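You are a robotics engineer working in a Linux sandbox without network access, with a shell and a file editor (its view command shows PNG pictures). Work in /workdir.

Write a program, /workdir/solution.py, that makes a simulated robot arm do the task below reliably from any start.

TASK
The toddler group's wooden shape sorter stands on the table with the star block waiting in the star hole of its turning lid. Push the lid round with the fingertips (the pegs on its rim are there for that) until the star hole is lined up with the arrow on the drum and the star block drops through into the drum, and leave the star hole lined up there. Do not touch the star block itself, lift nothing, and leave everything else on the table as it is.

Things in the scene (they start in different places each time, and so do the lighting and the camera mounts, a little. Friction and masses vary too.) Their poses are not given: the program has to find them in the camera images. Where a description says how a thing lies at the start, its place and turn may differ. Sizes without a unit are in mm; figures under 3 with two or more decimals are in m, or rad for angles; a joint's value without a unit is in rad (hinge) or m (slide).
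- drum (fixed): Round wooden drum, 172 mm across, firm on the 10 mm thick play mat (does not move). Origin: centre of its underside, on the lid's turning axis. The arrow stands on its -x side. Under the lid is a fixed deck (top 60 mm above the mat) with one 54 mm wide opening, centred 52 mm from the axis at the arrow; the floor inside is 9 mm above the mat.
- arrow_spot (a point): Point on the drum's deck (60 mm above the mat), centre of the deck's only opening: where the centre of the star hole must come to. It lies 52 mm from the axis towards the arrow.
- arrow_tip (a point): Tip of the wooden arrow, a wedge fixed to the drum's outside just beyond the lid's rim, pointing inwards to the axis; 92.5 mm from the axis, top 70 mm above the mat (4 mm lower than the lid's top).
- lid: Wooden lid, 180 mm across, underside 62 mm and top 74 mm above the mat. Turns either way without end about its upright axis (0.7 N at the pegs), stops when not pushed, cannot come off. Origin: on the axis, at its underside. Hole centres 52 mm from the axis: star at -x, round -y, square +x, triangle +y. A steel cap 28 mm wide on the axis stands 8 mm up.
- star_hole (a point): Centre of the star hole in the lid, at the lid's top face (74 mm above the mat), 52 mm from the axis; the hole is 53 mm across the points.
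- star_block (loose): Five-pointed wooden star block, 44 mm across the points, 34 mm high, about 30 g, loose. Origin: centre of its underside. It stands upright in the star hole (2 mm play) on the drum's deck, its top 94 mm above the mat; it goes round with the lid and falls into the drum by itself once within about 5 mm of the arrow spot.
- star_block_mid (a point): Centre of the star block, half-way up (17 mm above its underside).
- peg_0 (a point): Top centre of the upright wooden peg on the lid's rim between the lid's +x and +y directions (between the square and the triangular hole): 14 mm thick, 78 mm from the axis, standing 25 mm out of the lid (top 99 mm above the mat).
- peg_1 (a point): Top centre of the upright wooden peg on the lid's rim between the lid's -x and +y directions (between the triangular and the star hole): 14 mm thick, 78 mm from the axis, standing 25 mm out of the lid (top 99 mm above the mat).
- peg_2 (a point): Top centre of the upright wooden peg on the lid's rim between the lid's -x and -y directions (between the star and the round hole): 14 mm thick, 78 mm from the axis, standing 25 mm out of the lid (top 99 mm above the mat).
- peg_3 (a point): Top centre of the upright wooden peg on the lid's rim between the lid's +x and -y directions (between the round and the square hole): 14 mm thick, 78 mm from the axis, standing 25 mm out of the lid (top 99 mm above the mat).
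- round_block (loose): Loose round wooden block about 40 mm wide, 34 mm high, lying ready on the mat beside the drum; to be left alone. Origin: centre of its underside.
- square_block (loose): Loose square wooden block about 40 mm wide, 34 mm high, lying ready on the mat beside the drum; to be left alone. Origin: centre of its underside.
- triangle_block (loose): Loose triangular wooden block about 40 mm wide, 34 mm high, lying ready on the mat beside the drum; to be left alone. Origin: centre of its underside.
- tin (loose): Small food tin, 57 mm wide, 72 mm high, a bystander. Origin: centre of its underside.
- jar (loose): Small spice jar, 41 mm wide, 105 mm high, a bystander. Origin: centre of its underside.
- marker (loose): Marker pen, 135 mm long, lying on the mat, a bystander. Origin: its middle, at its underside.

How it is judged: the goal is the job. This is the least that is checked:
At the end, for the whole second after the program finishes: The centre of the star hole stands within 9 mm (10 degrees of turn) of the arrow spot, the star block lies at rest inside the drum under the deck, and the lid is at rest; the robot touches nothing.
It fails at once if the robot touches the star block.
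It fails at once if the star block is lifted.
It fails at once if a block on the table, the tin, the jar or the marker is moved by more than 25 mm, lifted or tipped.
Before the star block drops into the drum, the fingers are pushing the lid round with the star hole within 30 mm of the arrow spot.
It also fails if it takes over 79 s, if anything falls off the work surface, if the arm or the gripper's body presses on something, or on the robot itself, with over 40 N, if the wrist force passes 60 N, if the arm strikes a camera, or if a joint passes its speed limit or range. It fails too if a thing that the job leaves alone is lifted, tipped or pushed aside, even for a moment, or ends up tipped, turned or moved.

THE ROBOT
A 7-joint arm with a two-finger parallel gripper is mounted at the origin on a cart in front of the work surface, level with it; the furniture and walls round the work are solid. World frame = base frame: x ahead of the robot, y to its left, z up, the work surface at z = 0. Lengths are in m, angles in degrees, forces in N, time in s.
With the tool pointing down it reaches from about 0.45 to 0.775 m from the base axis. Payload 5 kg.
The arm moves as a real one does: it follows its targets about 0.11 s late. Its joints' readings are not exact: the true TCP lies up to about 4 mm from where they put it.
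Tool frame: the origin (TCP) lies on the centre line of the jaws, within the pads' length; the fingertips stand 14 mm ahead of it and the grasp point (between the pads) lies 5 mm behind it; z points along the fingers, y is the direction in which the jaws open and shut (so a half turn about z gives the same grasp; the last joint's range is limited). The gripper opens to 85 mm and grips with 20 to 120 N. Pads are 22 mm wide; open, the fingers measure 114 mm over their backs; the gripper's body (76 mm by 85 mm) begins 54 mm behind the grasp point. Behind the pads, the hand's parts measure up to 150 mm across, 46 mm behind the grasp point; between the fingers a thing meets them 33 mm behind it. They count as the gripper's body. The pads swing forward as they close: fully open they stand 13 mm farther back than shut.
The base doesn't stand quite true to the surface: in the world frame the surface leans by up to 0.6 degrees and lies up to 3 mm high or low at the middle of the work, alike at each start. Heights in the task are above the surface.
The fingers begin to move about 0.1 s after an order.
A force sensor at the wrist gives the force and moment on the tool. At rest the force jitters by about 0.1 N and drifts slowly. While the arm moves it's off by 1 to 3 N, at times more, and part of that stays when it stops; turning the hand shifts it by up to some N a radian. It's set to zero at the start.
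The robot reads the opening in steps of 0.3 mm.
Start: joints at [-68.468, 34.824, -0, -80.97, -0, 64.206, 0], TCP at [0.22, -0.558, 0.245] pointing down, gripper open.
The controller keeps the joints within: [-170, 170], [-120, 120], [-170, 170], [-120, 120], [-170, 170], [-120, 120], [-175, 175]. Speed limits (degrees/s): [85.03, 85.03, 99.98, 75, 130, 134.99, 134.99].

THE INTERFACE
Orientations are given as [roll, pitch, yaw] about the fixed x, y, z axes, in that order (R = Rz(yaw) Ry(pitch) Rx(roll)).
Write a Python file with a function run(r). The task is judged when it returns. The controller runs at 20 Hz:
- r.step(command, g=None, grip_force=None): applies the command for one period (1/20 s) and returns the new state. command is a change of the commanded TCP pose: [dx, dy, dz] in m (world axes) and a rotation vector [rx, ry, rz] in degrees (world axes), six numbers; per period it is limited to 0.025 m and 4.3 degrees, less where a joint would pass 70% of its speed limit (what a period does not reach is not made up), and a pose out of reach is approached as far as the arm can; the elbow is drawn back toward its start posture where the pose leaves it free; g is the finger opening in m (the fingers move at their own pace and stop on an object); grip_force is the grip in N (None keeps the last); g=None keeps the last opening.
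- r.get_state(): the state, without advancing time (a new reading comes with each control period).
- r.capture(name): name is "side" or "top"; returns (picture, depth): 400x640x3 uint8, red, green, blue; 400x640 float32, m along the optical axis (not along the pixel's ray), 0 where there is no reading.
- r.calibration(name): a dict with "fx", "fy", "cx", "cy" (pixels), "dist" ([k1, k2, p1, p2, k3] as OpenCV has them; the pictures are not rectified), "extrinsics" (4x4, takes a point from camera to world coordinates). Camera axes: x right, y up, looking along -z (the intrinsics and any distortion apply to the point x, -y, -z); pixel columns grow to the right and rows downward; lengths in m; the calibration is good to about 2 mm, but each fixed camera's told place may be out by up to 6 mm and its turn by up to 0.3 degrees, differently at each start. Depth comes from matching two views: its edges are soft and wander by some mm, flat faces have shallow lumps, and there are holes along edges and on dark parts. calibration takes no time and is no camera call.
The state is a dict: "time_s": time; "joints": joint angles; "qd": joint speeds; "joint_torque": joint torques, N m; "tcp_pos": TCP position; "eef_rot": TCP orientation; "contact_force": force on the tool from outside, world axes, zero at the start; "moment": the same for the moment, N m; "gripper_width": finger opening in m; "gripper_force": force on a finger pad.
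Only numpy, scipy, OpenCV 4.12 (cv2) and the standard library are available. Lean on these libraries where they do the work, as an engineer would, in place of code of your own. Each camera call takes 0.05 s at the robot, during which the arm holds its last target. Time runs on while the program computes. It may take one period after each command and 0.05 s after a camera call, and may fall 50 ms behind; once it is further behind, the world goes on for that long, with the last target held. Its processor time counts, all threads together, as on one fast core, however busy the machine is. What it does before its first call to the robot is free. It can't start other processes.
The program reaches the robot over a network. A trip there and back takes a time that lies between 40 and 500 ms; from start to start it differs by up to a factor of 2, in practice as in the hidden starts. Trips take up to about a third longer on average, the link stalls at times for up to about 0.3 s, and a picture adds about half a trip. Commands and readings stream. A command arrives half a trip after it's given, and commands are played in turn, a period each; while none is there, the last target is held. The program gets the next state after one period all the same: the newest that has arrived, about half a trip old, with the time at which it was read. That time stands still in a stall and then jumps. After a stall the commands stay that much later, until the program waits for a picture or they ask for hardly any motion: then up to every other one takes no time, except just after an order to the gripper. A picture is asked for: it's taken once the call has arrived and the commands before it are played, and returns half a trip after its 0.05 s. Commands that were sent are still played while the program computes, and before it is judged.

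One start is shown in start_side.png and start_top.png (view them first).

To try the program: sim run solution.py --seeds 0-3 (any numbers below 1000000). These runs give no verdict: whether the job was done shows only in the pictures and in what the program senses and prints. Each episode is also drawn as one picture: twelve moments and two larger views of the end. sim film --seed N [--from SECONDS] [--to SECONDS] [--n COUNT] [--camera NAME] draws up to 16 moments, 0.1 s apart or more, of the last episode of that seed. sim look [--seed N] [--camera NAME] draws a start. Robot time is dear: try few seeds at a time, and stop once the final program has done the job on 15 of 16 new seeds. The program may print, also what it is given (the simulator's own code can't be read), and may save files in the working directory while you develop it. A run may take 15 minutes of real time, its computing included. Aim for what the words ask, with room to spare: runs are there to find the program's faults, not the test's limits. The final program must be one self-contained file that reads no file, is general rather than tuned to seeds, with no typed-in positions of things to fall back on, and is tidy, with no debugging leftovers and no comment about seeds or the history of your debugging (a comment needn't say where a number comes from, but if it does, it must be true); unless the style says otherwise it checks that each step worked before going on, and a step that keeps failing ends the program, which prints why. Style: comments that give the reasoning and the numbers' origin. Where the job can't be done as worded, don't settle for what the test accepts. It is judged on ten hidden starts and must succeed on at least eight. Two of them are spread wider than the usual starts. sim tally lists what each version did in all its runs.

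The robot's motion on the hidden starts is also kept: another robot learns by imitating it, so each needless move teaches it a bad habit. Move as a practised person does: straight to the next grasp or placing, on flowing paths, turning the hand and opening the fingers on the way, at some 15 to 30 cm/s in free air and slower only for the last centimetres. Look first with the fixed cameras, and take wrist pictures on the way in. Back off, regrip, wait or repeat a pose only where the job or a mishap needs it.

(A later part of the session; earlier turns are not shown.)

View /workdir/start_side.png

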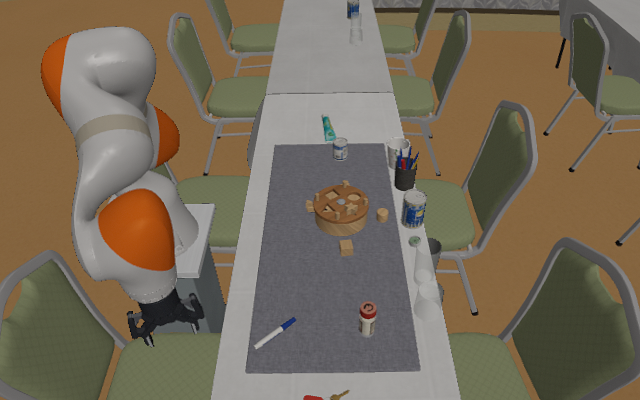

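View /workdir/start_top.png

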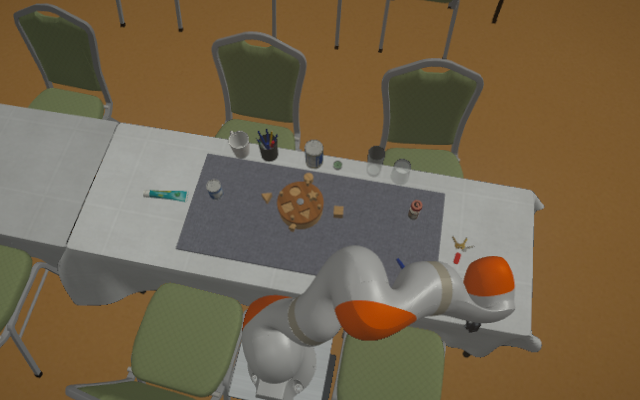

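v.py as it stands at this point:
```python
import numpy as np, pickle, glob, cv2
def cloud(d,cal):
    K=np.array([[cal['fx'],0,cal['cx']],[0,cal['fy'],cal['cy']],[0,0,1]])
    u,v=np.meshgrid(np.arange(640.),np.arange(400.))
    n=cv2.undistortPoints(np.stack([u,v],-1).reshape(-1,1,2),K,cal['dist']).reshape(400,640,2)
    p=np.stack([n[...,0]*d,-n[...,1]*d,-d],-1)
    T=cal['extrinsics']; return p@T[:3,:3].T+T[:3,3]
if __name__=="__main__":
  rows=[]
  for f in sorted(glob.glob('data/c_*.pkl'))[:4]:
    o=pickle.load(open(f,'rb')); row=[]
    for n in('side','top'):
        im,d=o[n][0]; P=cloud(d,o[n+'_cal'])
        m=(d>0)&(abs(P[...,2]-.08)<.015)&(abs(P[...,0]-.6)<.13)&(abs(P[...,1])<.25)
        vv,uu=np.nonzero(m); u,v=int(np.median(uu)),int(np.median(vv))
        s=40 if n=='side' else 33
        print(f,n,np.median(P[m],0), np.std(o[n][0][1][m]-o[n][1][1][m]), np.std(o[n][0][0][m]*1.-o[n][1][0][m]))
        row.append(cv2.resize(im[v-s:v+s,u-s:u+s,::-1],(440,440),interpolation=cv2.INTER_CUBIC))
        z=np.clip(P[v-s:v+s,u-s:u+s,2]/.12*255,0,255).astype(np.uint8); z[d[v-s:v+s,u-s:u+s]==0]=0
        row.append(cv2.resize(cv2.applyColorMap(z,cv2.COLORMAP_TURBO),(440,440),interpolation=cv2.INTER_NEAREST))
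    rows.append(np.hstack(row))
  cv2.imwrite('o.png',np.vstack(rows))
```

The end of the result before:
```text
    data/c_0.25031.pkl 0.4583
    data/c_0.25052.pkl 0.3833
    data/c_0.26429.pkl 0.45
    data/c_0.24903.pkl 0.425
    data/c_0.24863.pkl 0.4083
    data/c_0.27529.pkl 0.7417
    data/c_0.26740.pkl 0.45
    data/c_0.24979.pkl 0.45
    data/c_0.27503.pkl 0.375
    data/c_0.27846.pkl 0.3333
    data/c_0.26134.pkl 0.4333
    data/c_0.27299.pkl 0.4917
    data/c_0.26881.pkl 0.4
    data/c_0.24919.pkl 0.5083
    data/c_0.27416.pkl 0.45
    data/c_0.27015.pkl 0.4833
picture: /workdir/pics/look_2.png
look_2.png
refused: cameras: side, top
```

```bash
cd /workdir; cat > v2.py <<'E'
from v import *
def proj(P,cal):
    T=cal['extrinsics']; p=(P-T[:3,3])@T[:3,:3]
    x=p[...,0]/-p[...,2]; y=p[...,1]/p[...,2]; k=1+cal['dist'][0]*(x*x+y*y)
    return np.stack([cal['fx']*x*k+cal['cx'],cal['fy']*y*k+cal['cy']],-1)
def rect(im,cal,c,z,h=.17,n=280,a=0):
    g=np.linspace(-h,h,n); X,Y=np.meshgrid(g,-g)
    X,Y=X*np.cos(a)-Y*np.sin(a),X*np.sin(a)+Y*np.cos(a)
    uv=proj(np.stack([X+c[0],Y+c[1],X*0+z],-1),cal).astype(np.float32)
    return cv2.remap(im,uv[...,0],uv[...,1],cv2.INTER_CUBIC)
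if __name__=="__main__":
  t=[]
  for f in sorted(glob.glob('data/c_*.pkl')):
    o=pickle.load(open(f,'rb'))
    im,d=o['top'][0]; P=cloud(d,o['top_cal'])
    m=(d>0)&(abs(P[...,2]-.08)<.015)&(abs(P[...,0]-.6)<.14)&(abs(P[...,1])<.25)
    c=np.median(P[m],0); print(f,c)
    for n in('side','top'): t.append(rect(o[n][0][0],o[n+'_cal'],c,.084)[...,::-1])
  t+=[t[0]*0]*4
  cv2.imwrite('o.png',np.vstack([np.hstack(t[i:i+6]) for i in range(0,36,6)]))
E
python3 v2.py
```

View /workdir/o.png

```text
data/c_0.24863.pkl [ 0.51727151 -0.00804304  0.07662587]
data/c_0.24903.pkl [ 0.56476259 -0.11851842  0.08429586]
data/c_0.24919.pkl [0.61971657 0.15894909 0.08623347]
data/c_0.24979.pkl [0.50475271 0.17759642 0.07627697]
data/c_0.25031.pkl [ 0.59096168 -0.10644108  0.07903305]
data/c_0.25052.pkl [0.58035348 0.07153746 0.07618134]
data/c_0.26134.pkl [ 0.56011284 -0.16496553  0.07856002]
data/c_0.26429.pkl [ 0.61909227 -0.05884935  0.0829714 ]
data/c_0.26740.pkl [0.60385097 0.03362308 0.07996283]
data/c_0.26881.pkl [0.60543073 0.19234856 0.0809632 ]
data/c_0.27015.pkl [ 0.53351416 -0.02683994  0.08353983]
data/c_0.27299.pkl [ 0.56595911 -0.00355302  0.07916969]
data/c_0.27416.pkl [0.53418443 0.01210167 0.07688236]
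data/c_0.27503.pkl [0.5328986  0.1702351  0.08438255]
data/c_0.27529.pkl [0.58470789 0.071123   0.07392554]
data/c_0.27846.pkl [ 0.53307175 -0.00416972  0.08875752]
```

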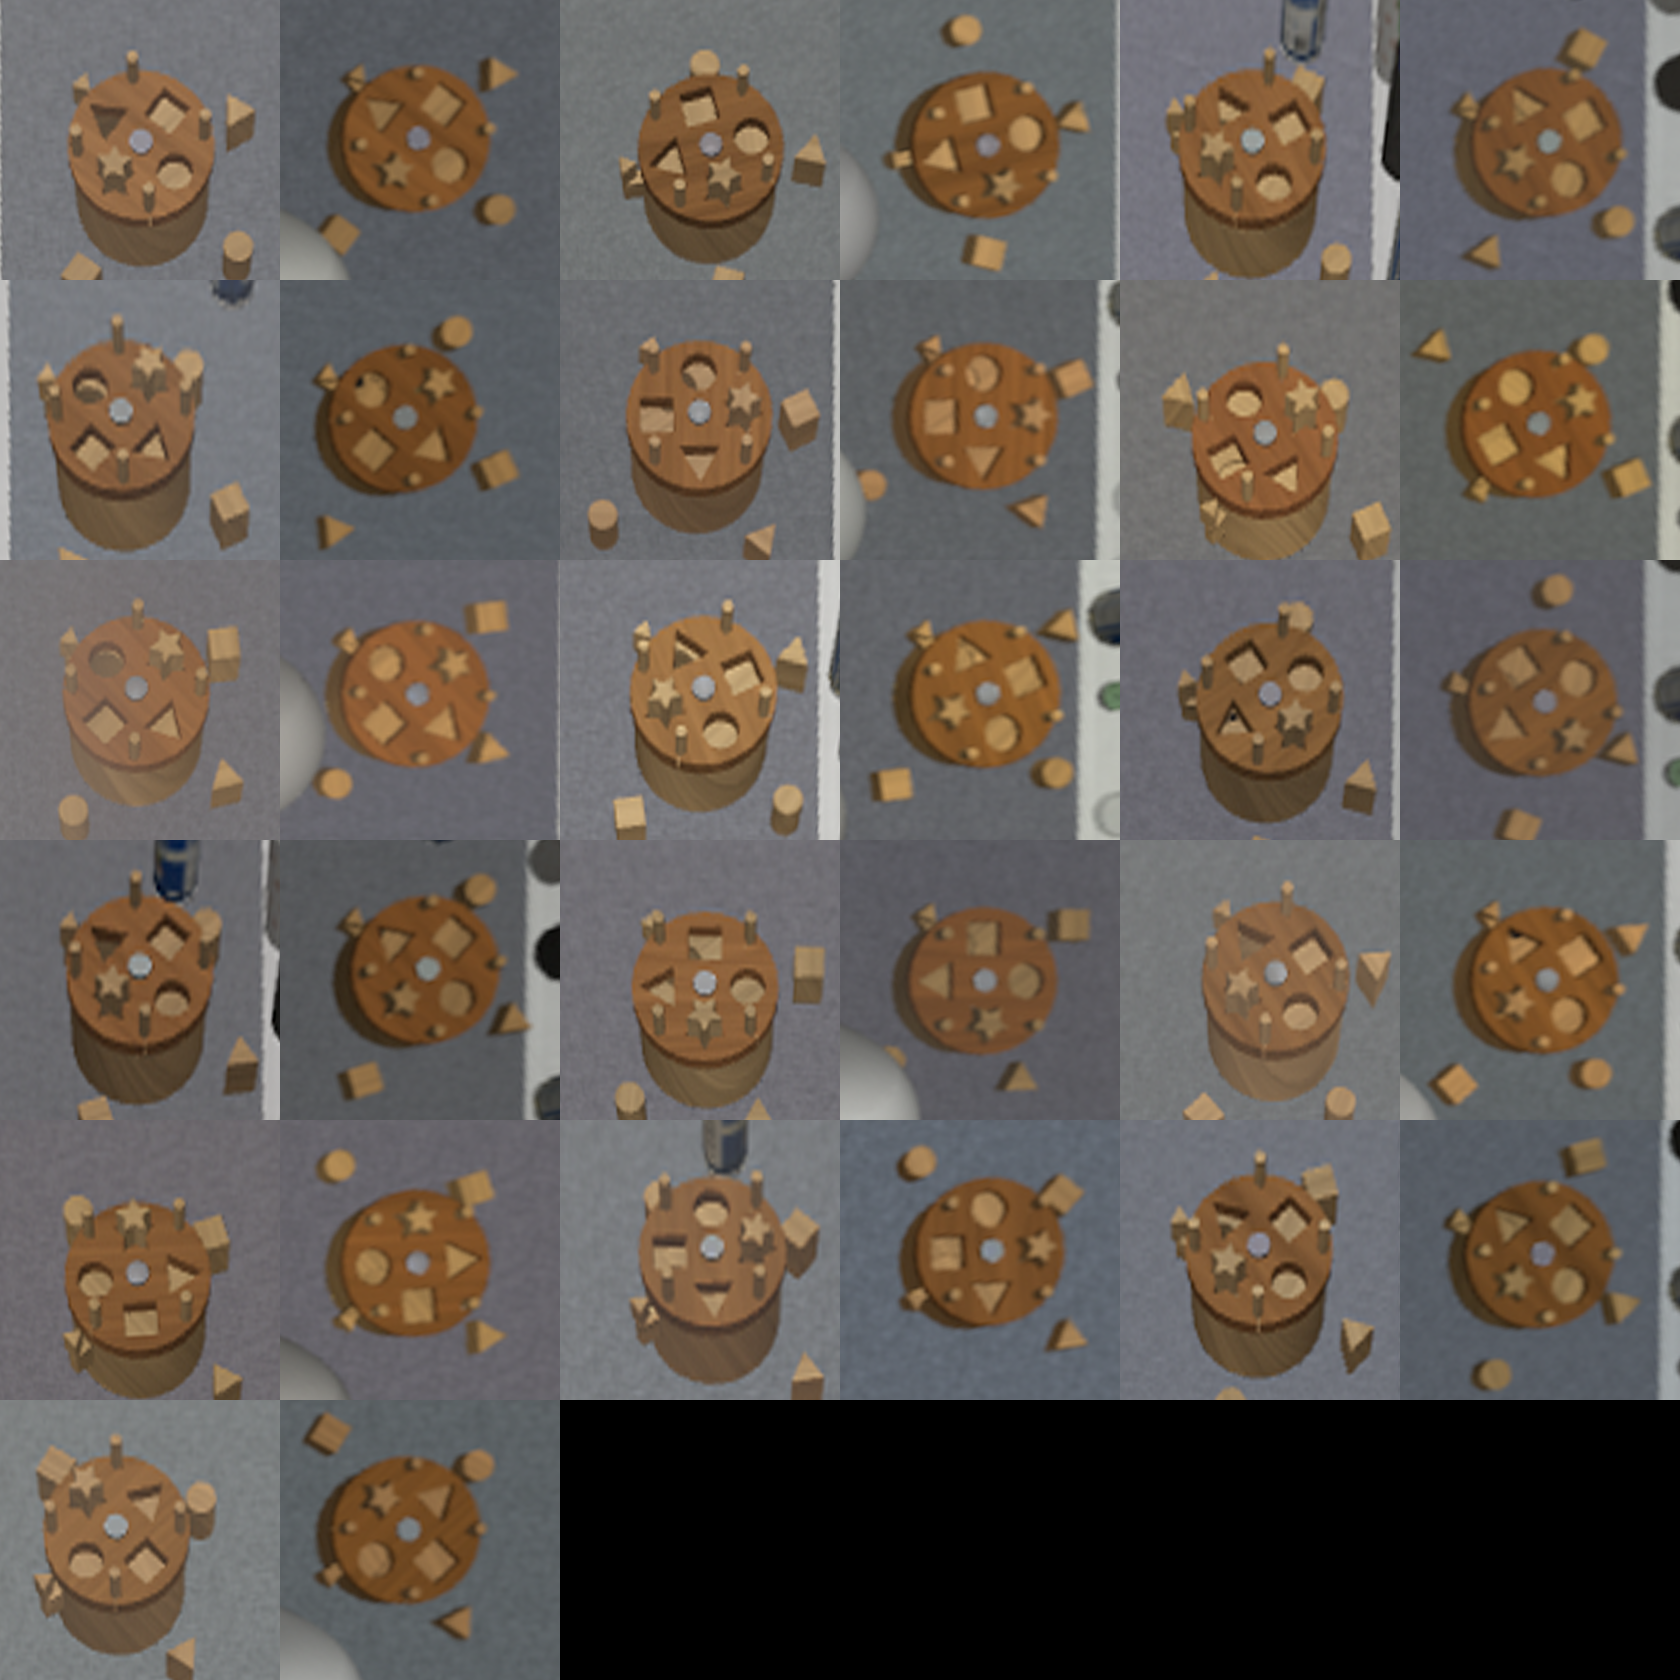

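```bash
cd /workdir; cat > m0.py <<'E'
# rough fit with peg/cap points only, then average rectified views to measure shapes
from v2 import *
from scipy.optimize import minimize
from scipy.ndimage import map_coordinates as mc
acc={}
for f in sorted(glob.glob('data/c_*.pkl')):
    o=pickle.load(open(f,'rb'))
    im,d=o['top'][0]; P=cloud(d,o['top_cal'])
    m=(d>0)&(abs(P[...,2]-.08)<.015)&(abs(P[...,0]-.6)<.14)&(abs(P[...,1])<.25)
    c0=np.median(P[m],0); res={}
    for n in('top','side'):
        im,d=o[n][0];cal=o[n+'_cal']; I=im.astype(np.float32)
        R=rect(I,cal,c0,.092,h=.04,n=81); s=cv2.GaussianBlur(R[...,2]/R[...,0],(0,0),5)
        i,j=np.unravel_index(s.argmax(),s.shape); c=c0[:2]+np.array([j-40,40-i])*.001
        G=I[...,1]
        def sc(p,r,z,angs):
            a=p+np.radians(angs); uv=proj(np.stack([c[0]+r*np.cos(a),c[1]+r*np.sin(a),a*0+z],-1),cal)
            return mc(G,[uv[:,1],uv[:,0]],order=3).mean()
        A=np.radians(np.arange(0,90,.5)); a=A[np.argmax([sc(a,.078,.109,np.array([45,135,225,315])) for a in A])]
        P=cloud(d,cal); 
        if n=='top':
            ce=[np.mean([sc(a+k*np.pi/2+e,r,.080,np.array([0.])) for e in(-.2,0,.2) for r in (.042,.052,.062)]) for k in range(4)]
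            hs=[np.mean(P[np.hypot(P[...,0]-c[0]-.052*np.cos(a+k*np.pi/2),P[...,1]-c[1]-.052*np.sin(a+k*np.pi/2))<.02][:,2]) for k in range(4)]
            a=a+np.argmax(hs)*np.pi/2; at=a
            rr=np.hypot(P[...,0]-c[0],P[...,1]-c[1]); mm=(rr>.103)&(rr<.13)&(P[...,2]>.058)&(d>0)&(P[...,0]<c[0]-.04)
            b=np.median(np.arctan2(P[mm][:,1]-c[1],P[mm][:,0]-c[0])%(2*np.pi))
            B=b+np.radians(np.arange(-12,12,.5)); b=B[np.argmax([sum(sc(x,r,.08,np.array([-2.,0,2])) for r in(.105,.112)) for x in B])]
        else: a=a+np.round((at-a)/(np.pi/2))*np.pi/2
        print(f,n,c.round(4),np.degrees(a).round(1),np.degrees(b).round(1))
        acc.setdefault(n+'lid',[]).append(rect(I,cal,c,.084,h=.1,n=600,a=a))
        acc.setdefault(n+'star',[]).append(rect(I,cal,c,.104,h=.1,n=600,a=a))
        acc.setdefault(n+'arrow',[]).append(rect(I,cal,c+.1*np.array([np.cos(b),np.sin(b)]),.080,h=.05,n=600,a=b))
t=[]
for k,v in acc.items():
    x=np.clip(np.mean(v,0)*1.4,0,255).astype(np.uint8)[...,::-1].copy()
    st=60 if 'arrow' in k else 30
    for i in range(0,600,st):
        for j in range(0,600,st): cv2.circle(x,(i,j),1+2*(i==300 and j==300),(255,0,0),-1)
    t.append(x)
cv2.imwrite('o.png',np.vstack([np.hstack(t[:3]),np.hstack(t[3:])]))
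for n in ('top','side'):
  x=[cv2.resize(np.clip(a*1.3,0,255).astype(np.uint8)[...,::-1],(220,220)) for a in acc[n+'arrow']]
  t.append(np.vstack([np.hstack(x[:8]),np.hstack(x[8:])]))
cv2.imwrite('o2.png',np.vstack(t[-2:]))
E
python3 m0.py
```

View /workdir/o.png

View /workdir/o2.png

```text
data/c_0.24863.pkl top [ 0.5113 -0.007 ] 231.5 nan
data/c_0.24863.pkl side [ 0.5183 -0.018 ] 232.0 nan
data/c_0.24903.pkl top [ 0.5708 -0.1255] 286.0 189.4
data/c_0.24903.pkl side [ 0.5778 -0.1325] 285.5 189.4
data/c_0.24919.pkl top [0.6267 0.1549] 210.5 150.2
data/c_0.24919.pkl side [0.6107 0.1469] 250.0 150.2
data/c_0.24979.pkl top [0.4838 0.1786] 47.0 147.1
data/c_0.24979.pkl side [0.4818 0.1776] 70.0 147.1
data/c_0.25031.pkl top [ 0.594  -0.1024] 0.5 122.7
data/c_0.25031.pkl side [ 0.59   -0.1054] 0.5 122.7
data/c_0.25052.pkl top [0.5754 0.0655] 29.0 231.9
data/c_0.25052.pkl side [0.5864 0.0455] 29.0 231.9
data/c_0.26134.pkl top [ 0.5521 -0.159 ] 43.5 188.1
data/c_0.26134.pkl side [ 0.5551 -0.159 ] 43.5 188.1
data/c_0.26429.pkl top [ 0.6241 -0.0518] 204.0 131.1
data/c_0.26429.pkl side [ 0.6231 -0.0518] 204.5 131.1
data/c_0.26740.pkl top [0.6059 0.0306] 304.0 167.2
data/c_0.26740.pkl side [0.6159 0.0306] 281.0 167.2
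data/c_0.26881.pkl top [0.6104 0.2043] 228.5 nan
data/c_0.26881.pkl side [0.6054 0.1983] 253.0 nan
data/c_0.27015.pkl top [ 0.5355 -0.0278] 270.0 126.5
data/c_0.27015.pkl side [ 0.5395 -0.0388] 269.5 126.5
data/c_0.27299.pkl top [ 0.571  -0.0046] 215.0 123.6
data/c_0.27299.pkl side [ 0.585  -0.0046] 215.5 123.6
data/c_0.27416.pkl top [0.5272 0.0071] 94.5 nan
data/c_0.27416.pkl side [ 0.5312 -0.0149] 129.0 nan
data/c_0.27503.pkl top [0.5429 0.1802] 1.5 212.7
data/c_0.27503.pkl side [0.5479 0.1742] -12.0 212.7
data/c_0.27529.pkl top [0.5837 0.0771] 223.5 nan
data/c_0.27529.pkl side [0.5827 0.0801] 224.5 nan
data/c_0.27846.pkl top [0.5161 0.0078] 134.0 211.6
data/c_0.27846.pkl side [0.5001 0.0038] 176.0 211.6
numpy/_core/fromnumeric.py:3860: RuntimeWarning: Mean of empty slice.
  return _methods._mean(a, axis=axis, dtype=dtype,
numpy/_core/_methods.py:144: RuntimeWarning: invalid value encountered in scalar divide
  ret = ret.dtype.type(ret / rcount)
```

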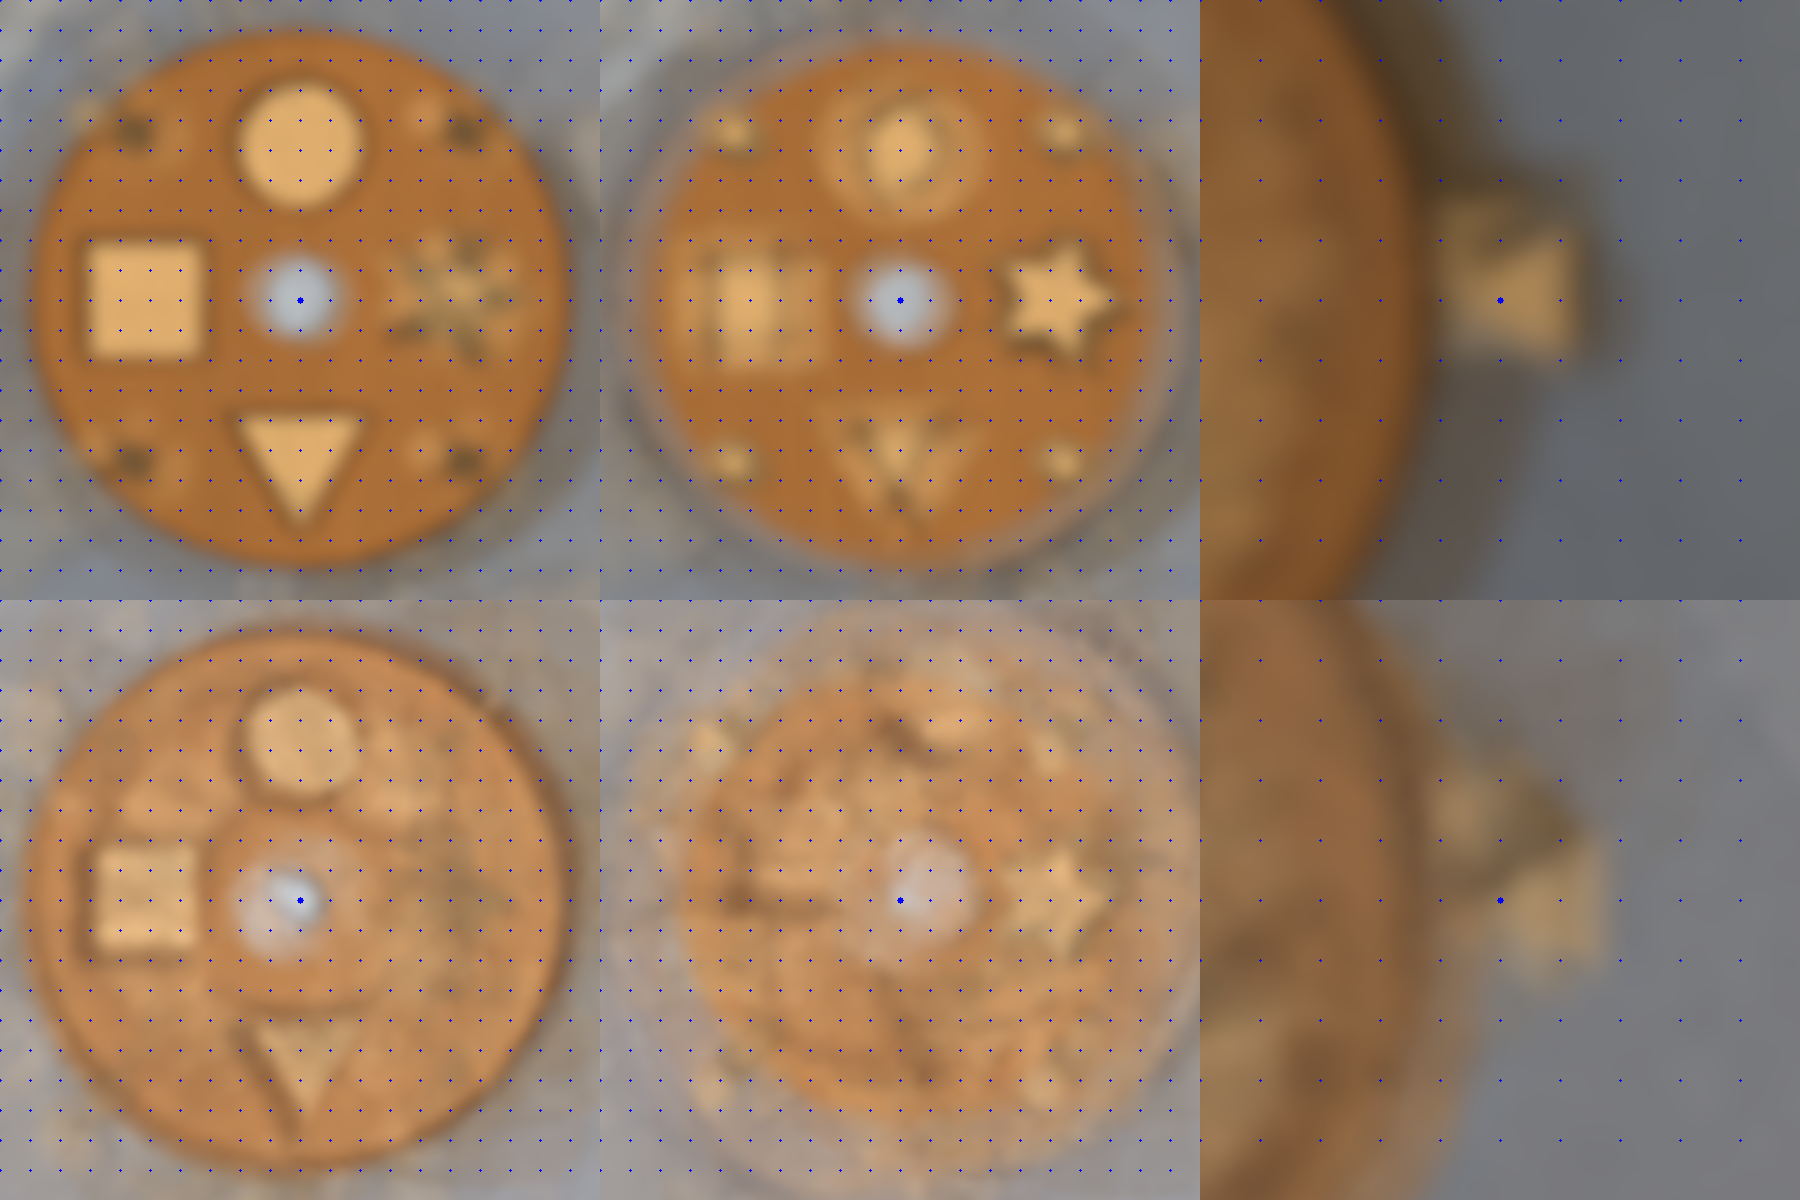

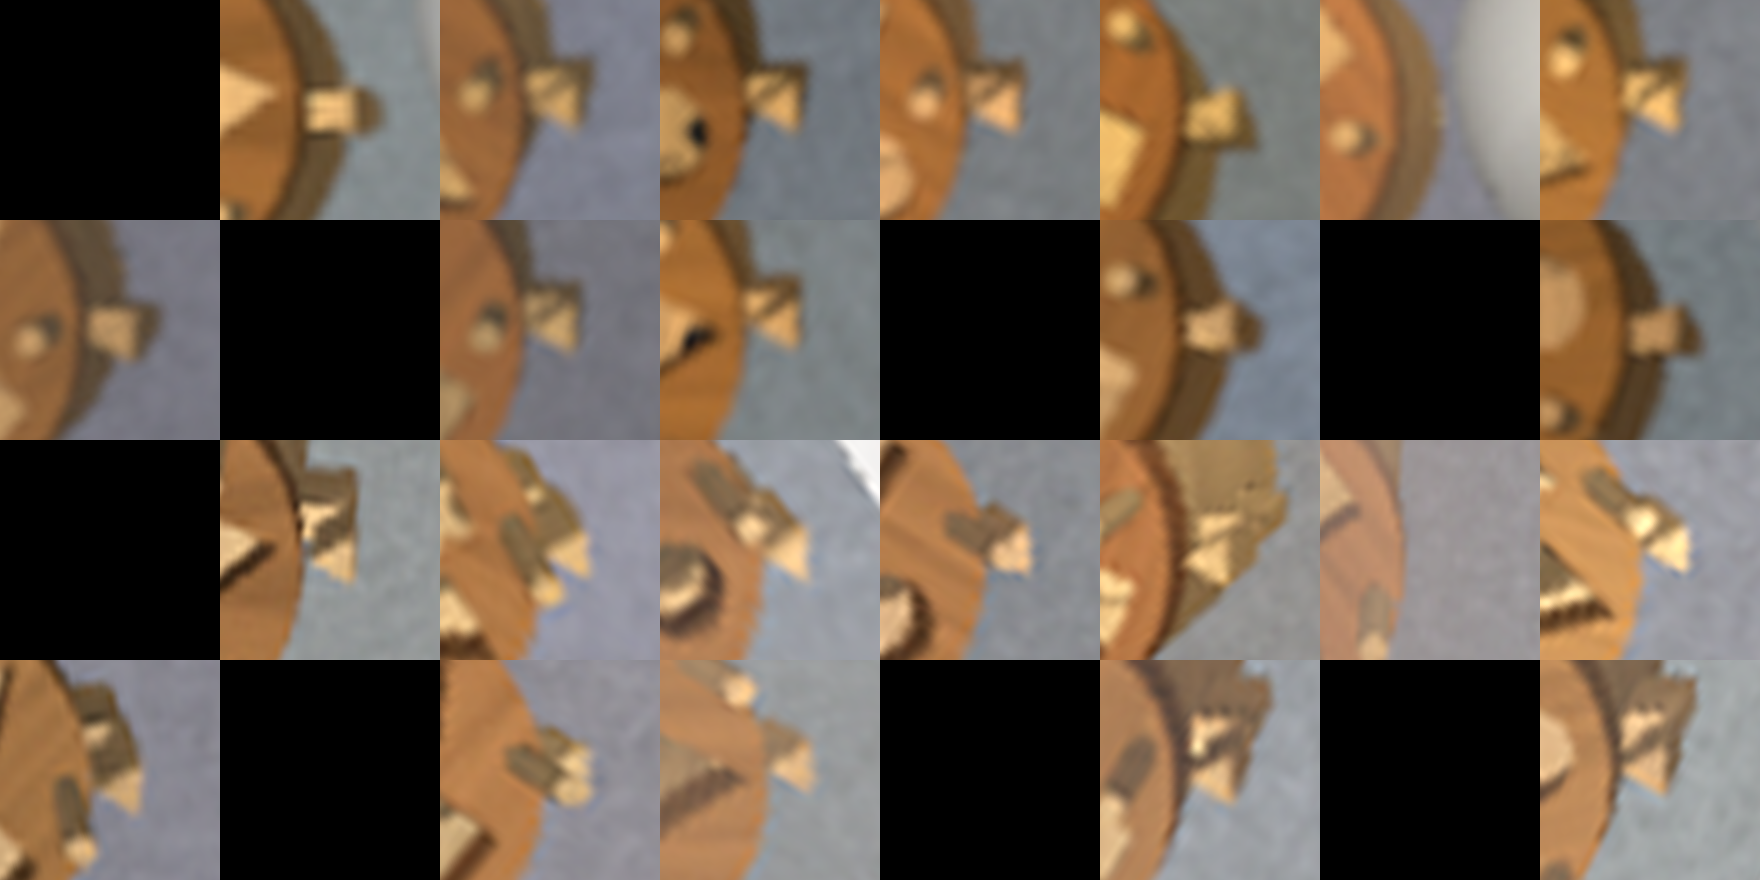

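```bash
cd /workdir; cat > per.py <<'E'
import cv2, numpy as np
from scipy.optimize import least_squares
cv2.setNumThreads(1)
MAT=0.010
LID_R,DRUM_R=.090,.086
DECK_Z,LID_UNDER_Z,LID_Z,ARROW_Z,CAP_Z,STAR_Z,PEG_Z=(MAT+h for h in(.060,.062,.074,.070,.082,.094,.099))
HOLE_ORBIT,PEG_ORBIT,PEG_R,CAP_R=.052,.078,.007,.014
G=dict(round=.022,square=.020,tri=.028,inner=.5,a_out=.114,a_w=.013,a_z=.045,b_out=.108,b_w=.010,b_top=.065,b_bot=.035,blur=.6)
def unit(a): return np.stack([np.cos(a),np.sin(a)],-1)
def ngon(r,n,phase=0.): return r*unit(phase+np.arange(n)*2*np.pi/n)
def turned(p,a):
    c,s=np.cos(a),np.sin(a); return p@np.array([[c,s],[-s,c]])
def wrap(a): return (a+np.pi)%(2*np.pi)-np.pi
GROUND,DRUM_SIDE,LID_SIDE,LID_TOP,PALE_TOP,PALE_SIDE,STEEL,PIT=range(8)
NC=8
class Camera:
    def __init__(s,cal):
        s.K=np.array([[cal['fx'],0,cal['cx']],[0,cal['fy'],cal['cy']],[0,0,1]]); s.dist=np.asarray(cal['dist'],float)
        T=np.asarray(cal['extrinsics']); s.R=T[:3,:3]*[1,-1,-1]; s.pos=T[:3,3]
        uv=np.dstack(np.meshgrid(np.arange(640.),np.arange(400.)))
        n=cv2.undistortPoints(uv.reshape(-1,1,2),s.K,s.dist).reshape(400,640,2)
        s.rays=np.dstack([n,np.ones((400,640))])@s.R.T
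    def project(s,P):
        p=(P-s.pos)@s.R; n=p[...,:2]/p[...,2:]
        return n*(1+s.dist[0]*(n*n).sum(-1,keepdims=True))*s.K[0,0]+s.K[:2,2]
S=4
class View:
    def __init__(s,cam,im,depth,c):
        s.cam=cam
        box=np.array([[*(c+p),z] for p in ngon(.135,12) for z in (.04,.1)])
        uv=cam.project(box); s.lo=np.maximum(uv.min(0).astype(int),0); hi=np.minimum(uv.max(0).astype(int),[640,400])
        w=np.s_[s.lo[1]:hi[1],s.lo[0]:hi[0]]
        s.im=im[w].astype(np.float32); s.d=depth[w]; s.rays=cam.rays[w]; s.P=cam.pos+s.rays*s.d[...,None]
        s.h,s.w=s.d.shape
    def labels(s,x,star=True):
        c,lid,arrow=x[:2],x[2],x[3]
        L=np.zeros((s.h*S,s.w*S),np.uint8)
        def px(o,z): return ((s.cam.project(np.c_[o+c,np.full(len(o),z)])-s.lo+.5)*S-.5).astype(np.float32)
        def fill(p,k): cv2.fillPoly(L,[np.round(p*16).astype(np.int32)],k,shift=4)
        def prism(o,z0,z1,side,top,convex=True):
            a,b=px(o,z0),px(o,z1)
            if convex: fill(cv2.convexHull(np.vstack([a,b])),side)
            else:
                for i in range(len(o)): fill(np.array([a[i-1],a[i],b[i],b[i-1]]),side)
            fill(b,top)
        def draw_arrow():
            prism(turned(np.array([[DRUM_R,-G['b_w']],[G['b_out'],-G['b_w']],[G['b_out'],G['b_w']],[DRUM_R,G['b_w']]]),arrow),G['b_bot'],G['b_top'],PALE_SIDE,PALE_TOP)
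            wedge=turned(np.array([[.0925,0],[G['a_out'],-G['a_w']],[G['a_out'],G['a_w']]]),arrow)
            prism(wedge,G['a_z'],G['b_top'],PALE_SIDE,PALE_SIDE) if 0 else None
            prism(wedge,G['b_top'],ARROW_Z,PALE_SIDE,PALE_TOP)
        near=unit(arrow)@(s.cam.pos[:2]-c)>0
        if not near: draw_arrow()
        prism(ngon(DRUM_R,40),MAT,DECK_Z,DRUM_SIDE,DRUM_SIDE)
        if near: draw_arrow()
        prism(ngon(LID_R,40),LID_UNDER_Z,LID_Z,LID_SIDE,LID_TOP)
        pit=px(ngon(.027,16)+HOLE_ORBIT*unit(arrow),DECK_Z)
        for k,o in ((1,ngon(G['round'],16)),(2,ngon(G['square']*2**.5,4,np.pi/4)),(3,ngon(G['tri'],3))):
            o=turned(o+[HOLE_ORBIT,0],lid+k*np.pi/2); t=px(o,LID_Z); fill(t,LID_SIDE)
            ar,p=cv2.intersectConvexConvex(t,px(o,LID_UNDER_Z))
            if ar>0:
                fill(p,PALE_TOP); ar,p=cv2.intersectConvexConvex(p,pit)
                if ar>0: fill(p,PIT)
        so=unit(np.arange(10)*np.pi/5)*np.tile([1,G['inner']],5)[:,None]
        fill(px(turned(so*.0265+[HOLE_ORBIT,0],lid),LID_Z),LID_SIDE)
        ups=[(ngon(CAP_R,16),CAP_Z,STEEL,STEEL,True)]+[(ngon(PEG_R,10)+p,PEG_Z,PALE_SIDE,PALE_TOP,True) for p in ngon(PEG_ORBIT,4,lid+np.pi/4)]
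        if star: ups.append((turned(so*.022+[HOLE_ORBIT,0],lid),STAR_Z,PALE_SIDE,PALE_TOP,False))
        for o,z,a,b,cv in sorted(ups,key=lambda u:u[0].mean(0)@(s.cam.pos[:2]-c)): prism(o,LID_Z,z,a,b,cv)
        return L
    def shrink(s,a): return cv2.GaussianBlur(cv2.resize(a,(s.w,s.h),interpolation=cv2.INTER_AREA).astype(np.float32),(0,0),G['blur'])
    def cover(s,x):
        L=s.labels(x); return np.dstack([s.shrink((L==k).astype(np.float32)) for k in range(NC)])
    def palette(s,x):
        C=s.cover(x); m=cv2.dilate((C[...,0]<.5).astype(np.uint8),np.ones((5,5),np.uint8))>0
        A,b=C[m],s.im[m]; w=np.ones(len(b))
        for _ in range(3):
            Aw=A*w[:,None]; col=np.linalg.solve(Aw.T@A+.1*np.eye(NC),Aw.T@b+.1*b.mean(0))
            w=1/(1+((A@col-b)**2).sum(1)/20**2)
        return col,m
    def paint(s,x,col):
        lut=np.zeros((256,1,3),np.uint8); lut[:NC,0]=np.clip(col,0,255)
        return s.shrink(cv2.applyColorMap(s.labels(x),lut))
    def cost(s,x):
        col,m=s.palette(x); e=((s.paint(x,col)-s.im)[m]**2).sum(1); return np.log1p(e/20**2).mean()
    def refine(s,x,free=(0,1,2,3),it=5):
        st=np.array([.001,.001,.02,.015]); x=np.array(x,float); free=list(free)
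        for _ in range(it):
            col,m=s.palette(x); f=lambda x:s.paint(x,col)[m]
            e=s.im[m]-f(x); w=np.repeat(1/np.sqrt(1+(e*e).sum(1)/25**2),3)
            J=np.stack([(f(x+d)-f(x-d)).ravel()/2 for d in np.diag(st)[free]],1)
            d=np.linalg.lstsq(J*w[:,None],e.ravel()*w,rcond=None)[0]; x[free]+=d*st[free]
            if abs(d).max()<.1: break
        return x
def coarse(cam,depth):
    P=cam.pos+cam.rays*depth[...,None]; m=(depth>0)&(abs(P[...,2]-LID_Z)<.022)
    H=np.histogram2d(P[m][:,0],P[m][:,1],bins=(np.arange(.3,.9,.005),np.arange(-.5,.5,.005)))[0]
    H=np.minimum(H,np.median(H[H>0])*1.5).astype(np.float32)
    g=np.arange(-24,25)*.005; rr=np.hypot(*np.meshgrid(g,g)); k=(rr<.088)*1.-((rr>.1)&(rr<.12))
    sc=cv2.filter2D(H,-1,k,borderType=cv2.BORDER_CONSTANT); i,j=np.unravel_index(sc.argmax(),sc.shape)
    return np.array([.3025+.005*i,-.4975+.005*j])
E
cat > t1.py <<'E'
from per import *
import pickle,glob,time
res={};t=[]
for f in sorted(glob.glob('data/c_*.pkl')):
    o=pickle.load(open(f,'rb'))
    for n in('top','side'):
        cam=Camera(o[n+'_cal']); im,d=o[n][0]; t0=time.time(); c=coarse(cam,d); v=View(cam,im,d,c)
        Q=cam.pos+v.rays*((CAP_Z-cam.pos[2])/v.rays[...,2])[...,None]
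        s=cv2.GaussianBlur(v.im[...,2]/v.im[...,0],(0,0),1.5); s[np.linalg.norm(Q[...,:2]-c,axis=2)>.045]=0
        c1=Q.reshape(-1,3)[s.argmax(),:2]
        x=v.refine([*c1,0,np.pi],free=(0,1),it=2)
        A=np.radians(np.arange(0,360,7.5)); cs=np.array([v.cost([*x[:2],a,np.pi]) for a in A]); x[2]=A[cs.argmin()]
        x=v.refine(x,free=(0,1,2))
        col,m=v.palette(x); B=np.radians(np.arange(0,360,4)); cb=np.array([np.log1p(((v.paint([*x[:3],b],col)-v.im)**2).sum(2)/400).sum() for b in B]); x[3]=B[cb.argmin()]
        x=v.refine(x); res[f,n]=x
        lz=np.median(v.P[(v.cover(x)[...,LID_TOP]>.95)&(v.d>0)][:,2])
        print(f[7:14],n.ljust(4),c.round(3),x[:2].round(4),np.degrees(x[2:]).round(1),'cost %.2f 2nd %.2f/%.2f'%(v.cost(x),cs.min(),cs[abs(wrap(A-x[2]))>.5].min()),'arrow %.0f %.0f'%(np.median(cb)-cb.min(),np.median(cb)-cb[abs(wrap(B-x[3]))>.3].min()),'z %.4f'%lz,'%.2f'%(time.time()-t0))
        t.append(cv2.resize(np.hstack([v.im,v.paint(x,v.palette(x)[0])])[...,::-1],(460,230),interpolation=cv2.INTER_CUBIC))
pickle.dump(res,open('res.pkl','wb'))
cv2.imwrite('o.png',np.vstack([np.hstack(t[i:i+4]) for i in range(0,32,4)]))
E
OMP_NUM_THREADS=1 python3 t1.py
```

View /workdir/o.png

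```text
0.24863 top  [ 0.512 -0.003] [ 0.5143 -0.006 ] [231.8 131.2] cost 0.19 2nd 0.26/0.45 arrow 188 70 z 0.0744 0.36
0.24863 side [ 0.518 -0.013] [ 0.5185 -0.0133] [232.2 131.7] cost 0.27 2nd 0.48/0.64 arrow 335 183 z 0.0788 0.37
0.24903 top  [ 0.568 -0.122] [ 0.5735 -0.1248] [286.  189.3] cost 0.24 2nd 0.33/0.60 arrow 208 178 z 0.0859 0.37
0.24903 side [ 0.578 -0.122] [ 0.578  -0.1268] [285.8 189.6] cost 0.39 2nd 0.53/0.78 arrow 260 173 z 0.0751 0.43
0.24919 top  [0.622 0.158] [0.6297 0.1568] [210.5 152.1] cost 0.18 2nd 0.27/0.45 arrow 220 124 z 0.0897 0.33
0.24919 side [0.607 0.148] [0.6107 0.1541] [210.4 152.3] cost 0.37 2nd 0.53/0.71 arrow 244 102 z 0.0835 0.36
0.24979 top  [0.488 0.188] [0.4857 0.18  ] [ 47.3 148.2] cost 0.20 2nd 0.33/0.47 arrow 189 146 z 0.0753 0.40
0.24979 side [0.482 0.173] [0.4817 0.184 ] [47.2 35.9] cost 0.39 2nd 0.50/0.62 arrow 150 140 z 0.0859 0.35
0.25031 top  [ 0.592 -0.102] [ 0.5969 -0.1016] [  0.5 124. ] cost 0.20 2nd 0.27/0.48 arrow 182 152 z 0.0790 0.32
0.25031 side [ 0.592 -0.102] [ 0.5903 -0.0995] [  0.6 124. ] cost 0.26 2nd 0.36/0.56 arrow 179 113 z 0.0806 0.38
0.25052 top  [0.578 0.068] [0.5778 0.0669] [28.9 55.7] cost 0.26 2nd 0.32/0.57 arrow 194 193 z 0.0762 0.37
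0.25052 side [0.588 0.053] [0.5863 0.0525] [29.  31.7] cost 0.40 2nd 0.55/0.72 arrow 151 106 z 0.0823 0.38
0.26134 top  [ 0.562 -0.157] [ 0.5562 -0.158 ] [ 43.3 139.3] cost 0.22 2nd 0.33/0.50 arrow 173 149 z 0.0767 0.37
0.26134 side [ 0.558 -0.157] [ 0.5556 -0.1535] [43.4 27.9] cost 0.31 2nd 0.35/0.42 arrow 153 146 z 0.0822 0.38
0.26429 top  [ 0.617 -0.052] [ 0.6273 -0.0514] [203.6 132.5] cost 0.23 2nd 0.35/0.54 arrow 175 47 z 0.0858 0.37
0.26429 side [ 0.622 -0.052] [ 0.6234 -0.0468] [204.4 133. ] cost 0.35 2nd 0.62/0.77 arrow 317 182 z 0.0832 0.42
0.26740 top  [0.612 0.033] [0.6089 0.0311] [303.9 164.9] cost 0.18 2nd 0.37/0.51 arrow 169 143 z 0.0802 0.35
0.26740 side [0.617 0.028] [0.6161 0.0375] [303.6 165. ] cost 0.32 2nd 0.55/0.72 arrow 228 138 z 0.0882 0.42
0.26881 top  [0.607 0.207] [0.6136 0.2055] [228.7 142.7] cost 0.20 2nd 0.36/0.49 arrow 162 153 z 0.0819 0.39
0.26881 side [0.607 0.203] [0.6051 0.2053] [229.2 143.3] cost 0.38 2nd 0.61/0.73 arrow 223 105 z 0.0863 0.38
0.27015 top  [ 0.532 -0.027] [ 0.5385 -0.0277] [269.7 127.5] cost 0.14 2nd 0.20/0.36 arrow 136 91 z 0.0843 0.36
0.27015 side [ 0.542 -0.037] [ 0.5396 -0.0338] [269.8 127.4] cost 0.31 2nd 0.46/0.65 arrow 146 95 z 0.0805 0.41
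0.27299 top  [ 0.568 -0.003] [ 0.5735 -0.0037] [214.7 125.3] cost 0.27 2nd 0.40/0.59 arrow 136 44 z 0.0792 0.39
0.27299 side [ 0.582 -0.013] [0.5851 0.0017] [215.5 125.8] cost 0.25 2nd 0.36/0.51 arrow 254 150 z 0.0937 0.41
0.27416 top  [0.532 0.008] [0.5304 0.0085] [ 94.5 222.7] cost 0.22 2nd 0.40/0.55 arrow 180 174 z 0.0764 0.39
0.27416 side [ 0.532 -0.008] [ 0.5313 -0.0068] [94.5 28. ] cost 0.41 2nd 0.53/0.69 arrow 174 164 z 0.0775 0.42
0.27503 top  [0.542 0.183] [0.5468 0.1813] [  1.5 212.5] cost 0.23 2nd 0.37/0.59 arrow 218 184 z 0.0869 0.35
0.27503 side [0.552 0.173] [0.5481 0.1815] [  1.5 213. ] cost 0.34 2nd 0.46/0.66 arrow 179 144 z 0.0831 0.38
0.27529 top  [0.588 0.078] [0.5863 0.0781] [223.7 154.9] cost 0.24 2nd 0.34/0.52 arrow 171 99 z 0.0715 0.36
0.27529 side [0.582 0.073] [0.5836 0.0855] [224. 156.] cost 0.43 2nd 0.55/0.75 arrow 258 95 z 0.0915 0.38
0.27846 top  [0.508 0.008] [0.518  0.0081] [133.9 212. ] cost 0.17 2nd 0.29/0.48 arrow 205 170 z 0.0947 0.33
0.27846 side [0.502 0.008] [0.504 0.009] [134.6 212.5] cost 0.34 2nd 0.43/0.65 arrow 212 169 z 0.0816 0.35
/workdir/t1.py:9: RuntimeWarning: divide by zero encountered in divide
  s=cv2.GaussianBlur(v.im[...,2]/v.im[...,0],(0,0),1.5); s[np.linalg.norm(Q[...,:2]-c,axis=2)>.045]=0
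[ WARN:0@13.168] global loadsave.cpp:1063 imwrite_ Unsupported depth image for selected encoder is fallbacked to CV_8U.
```

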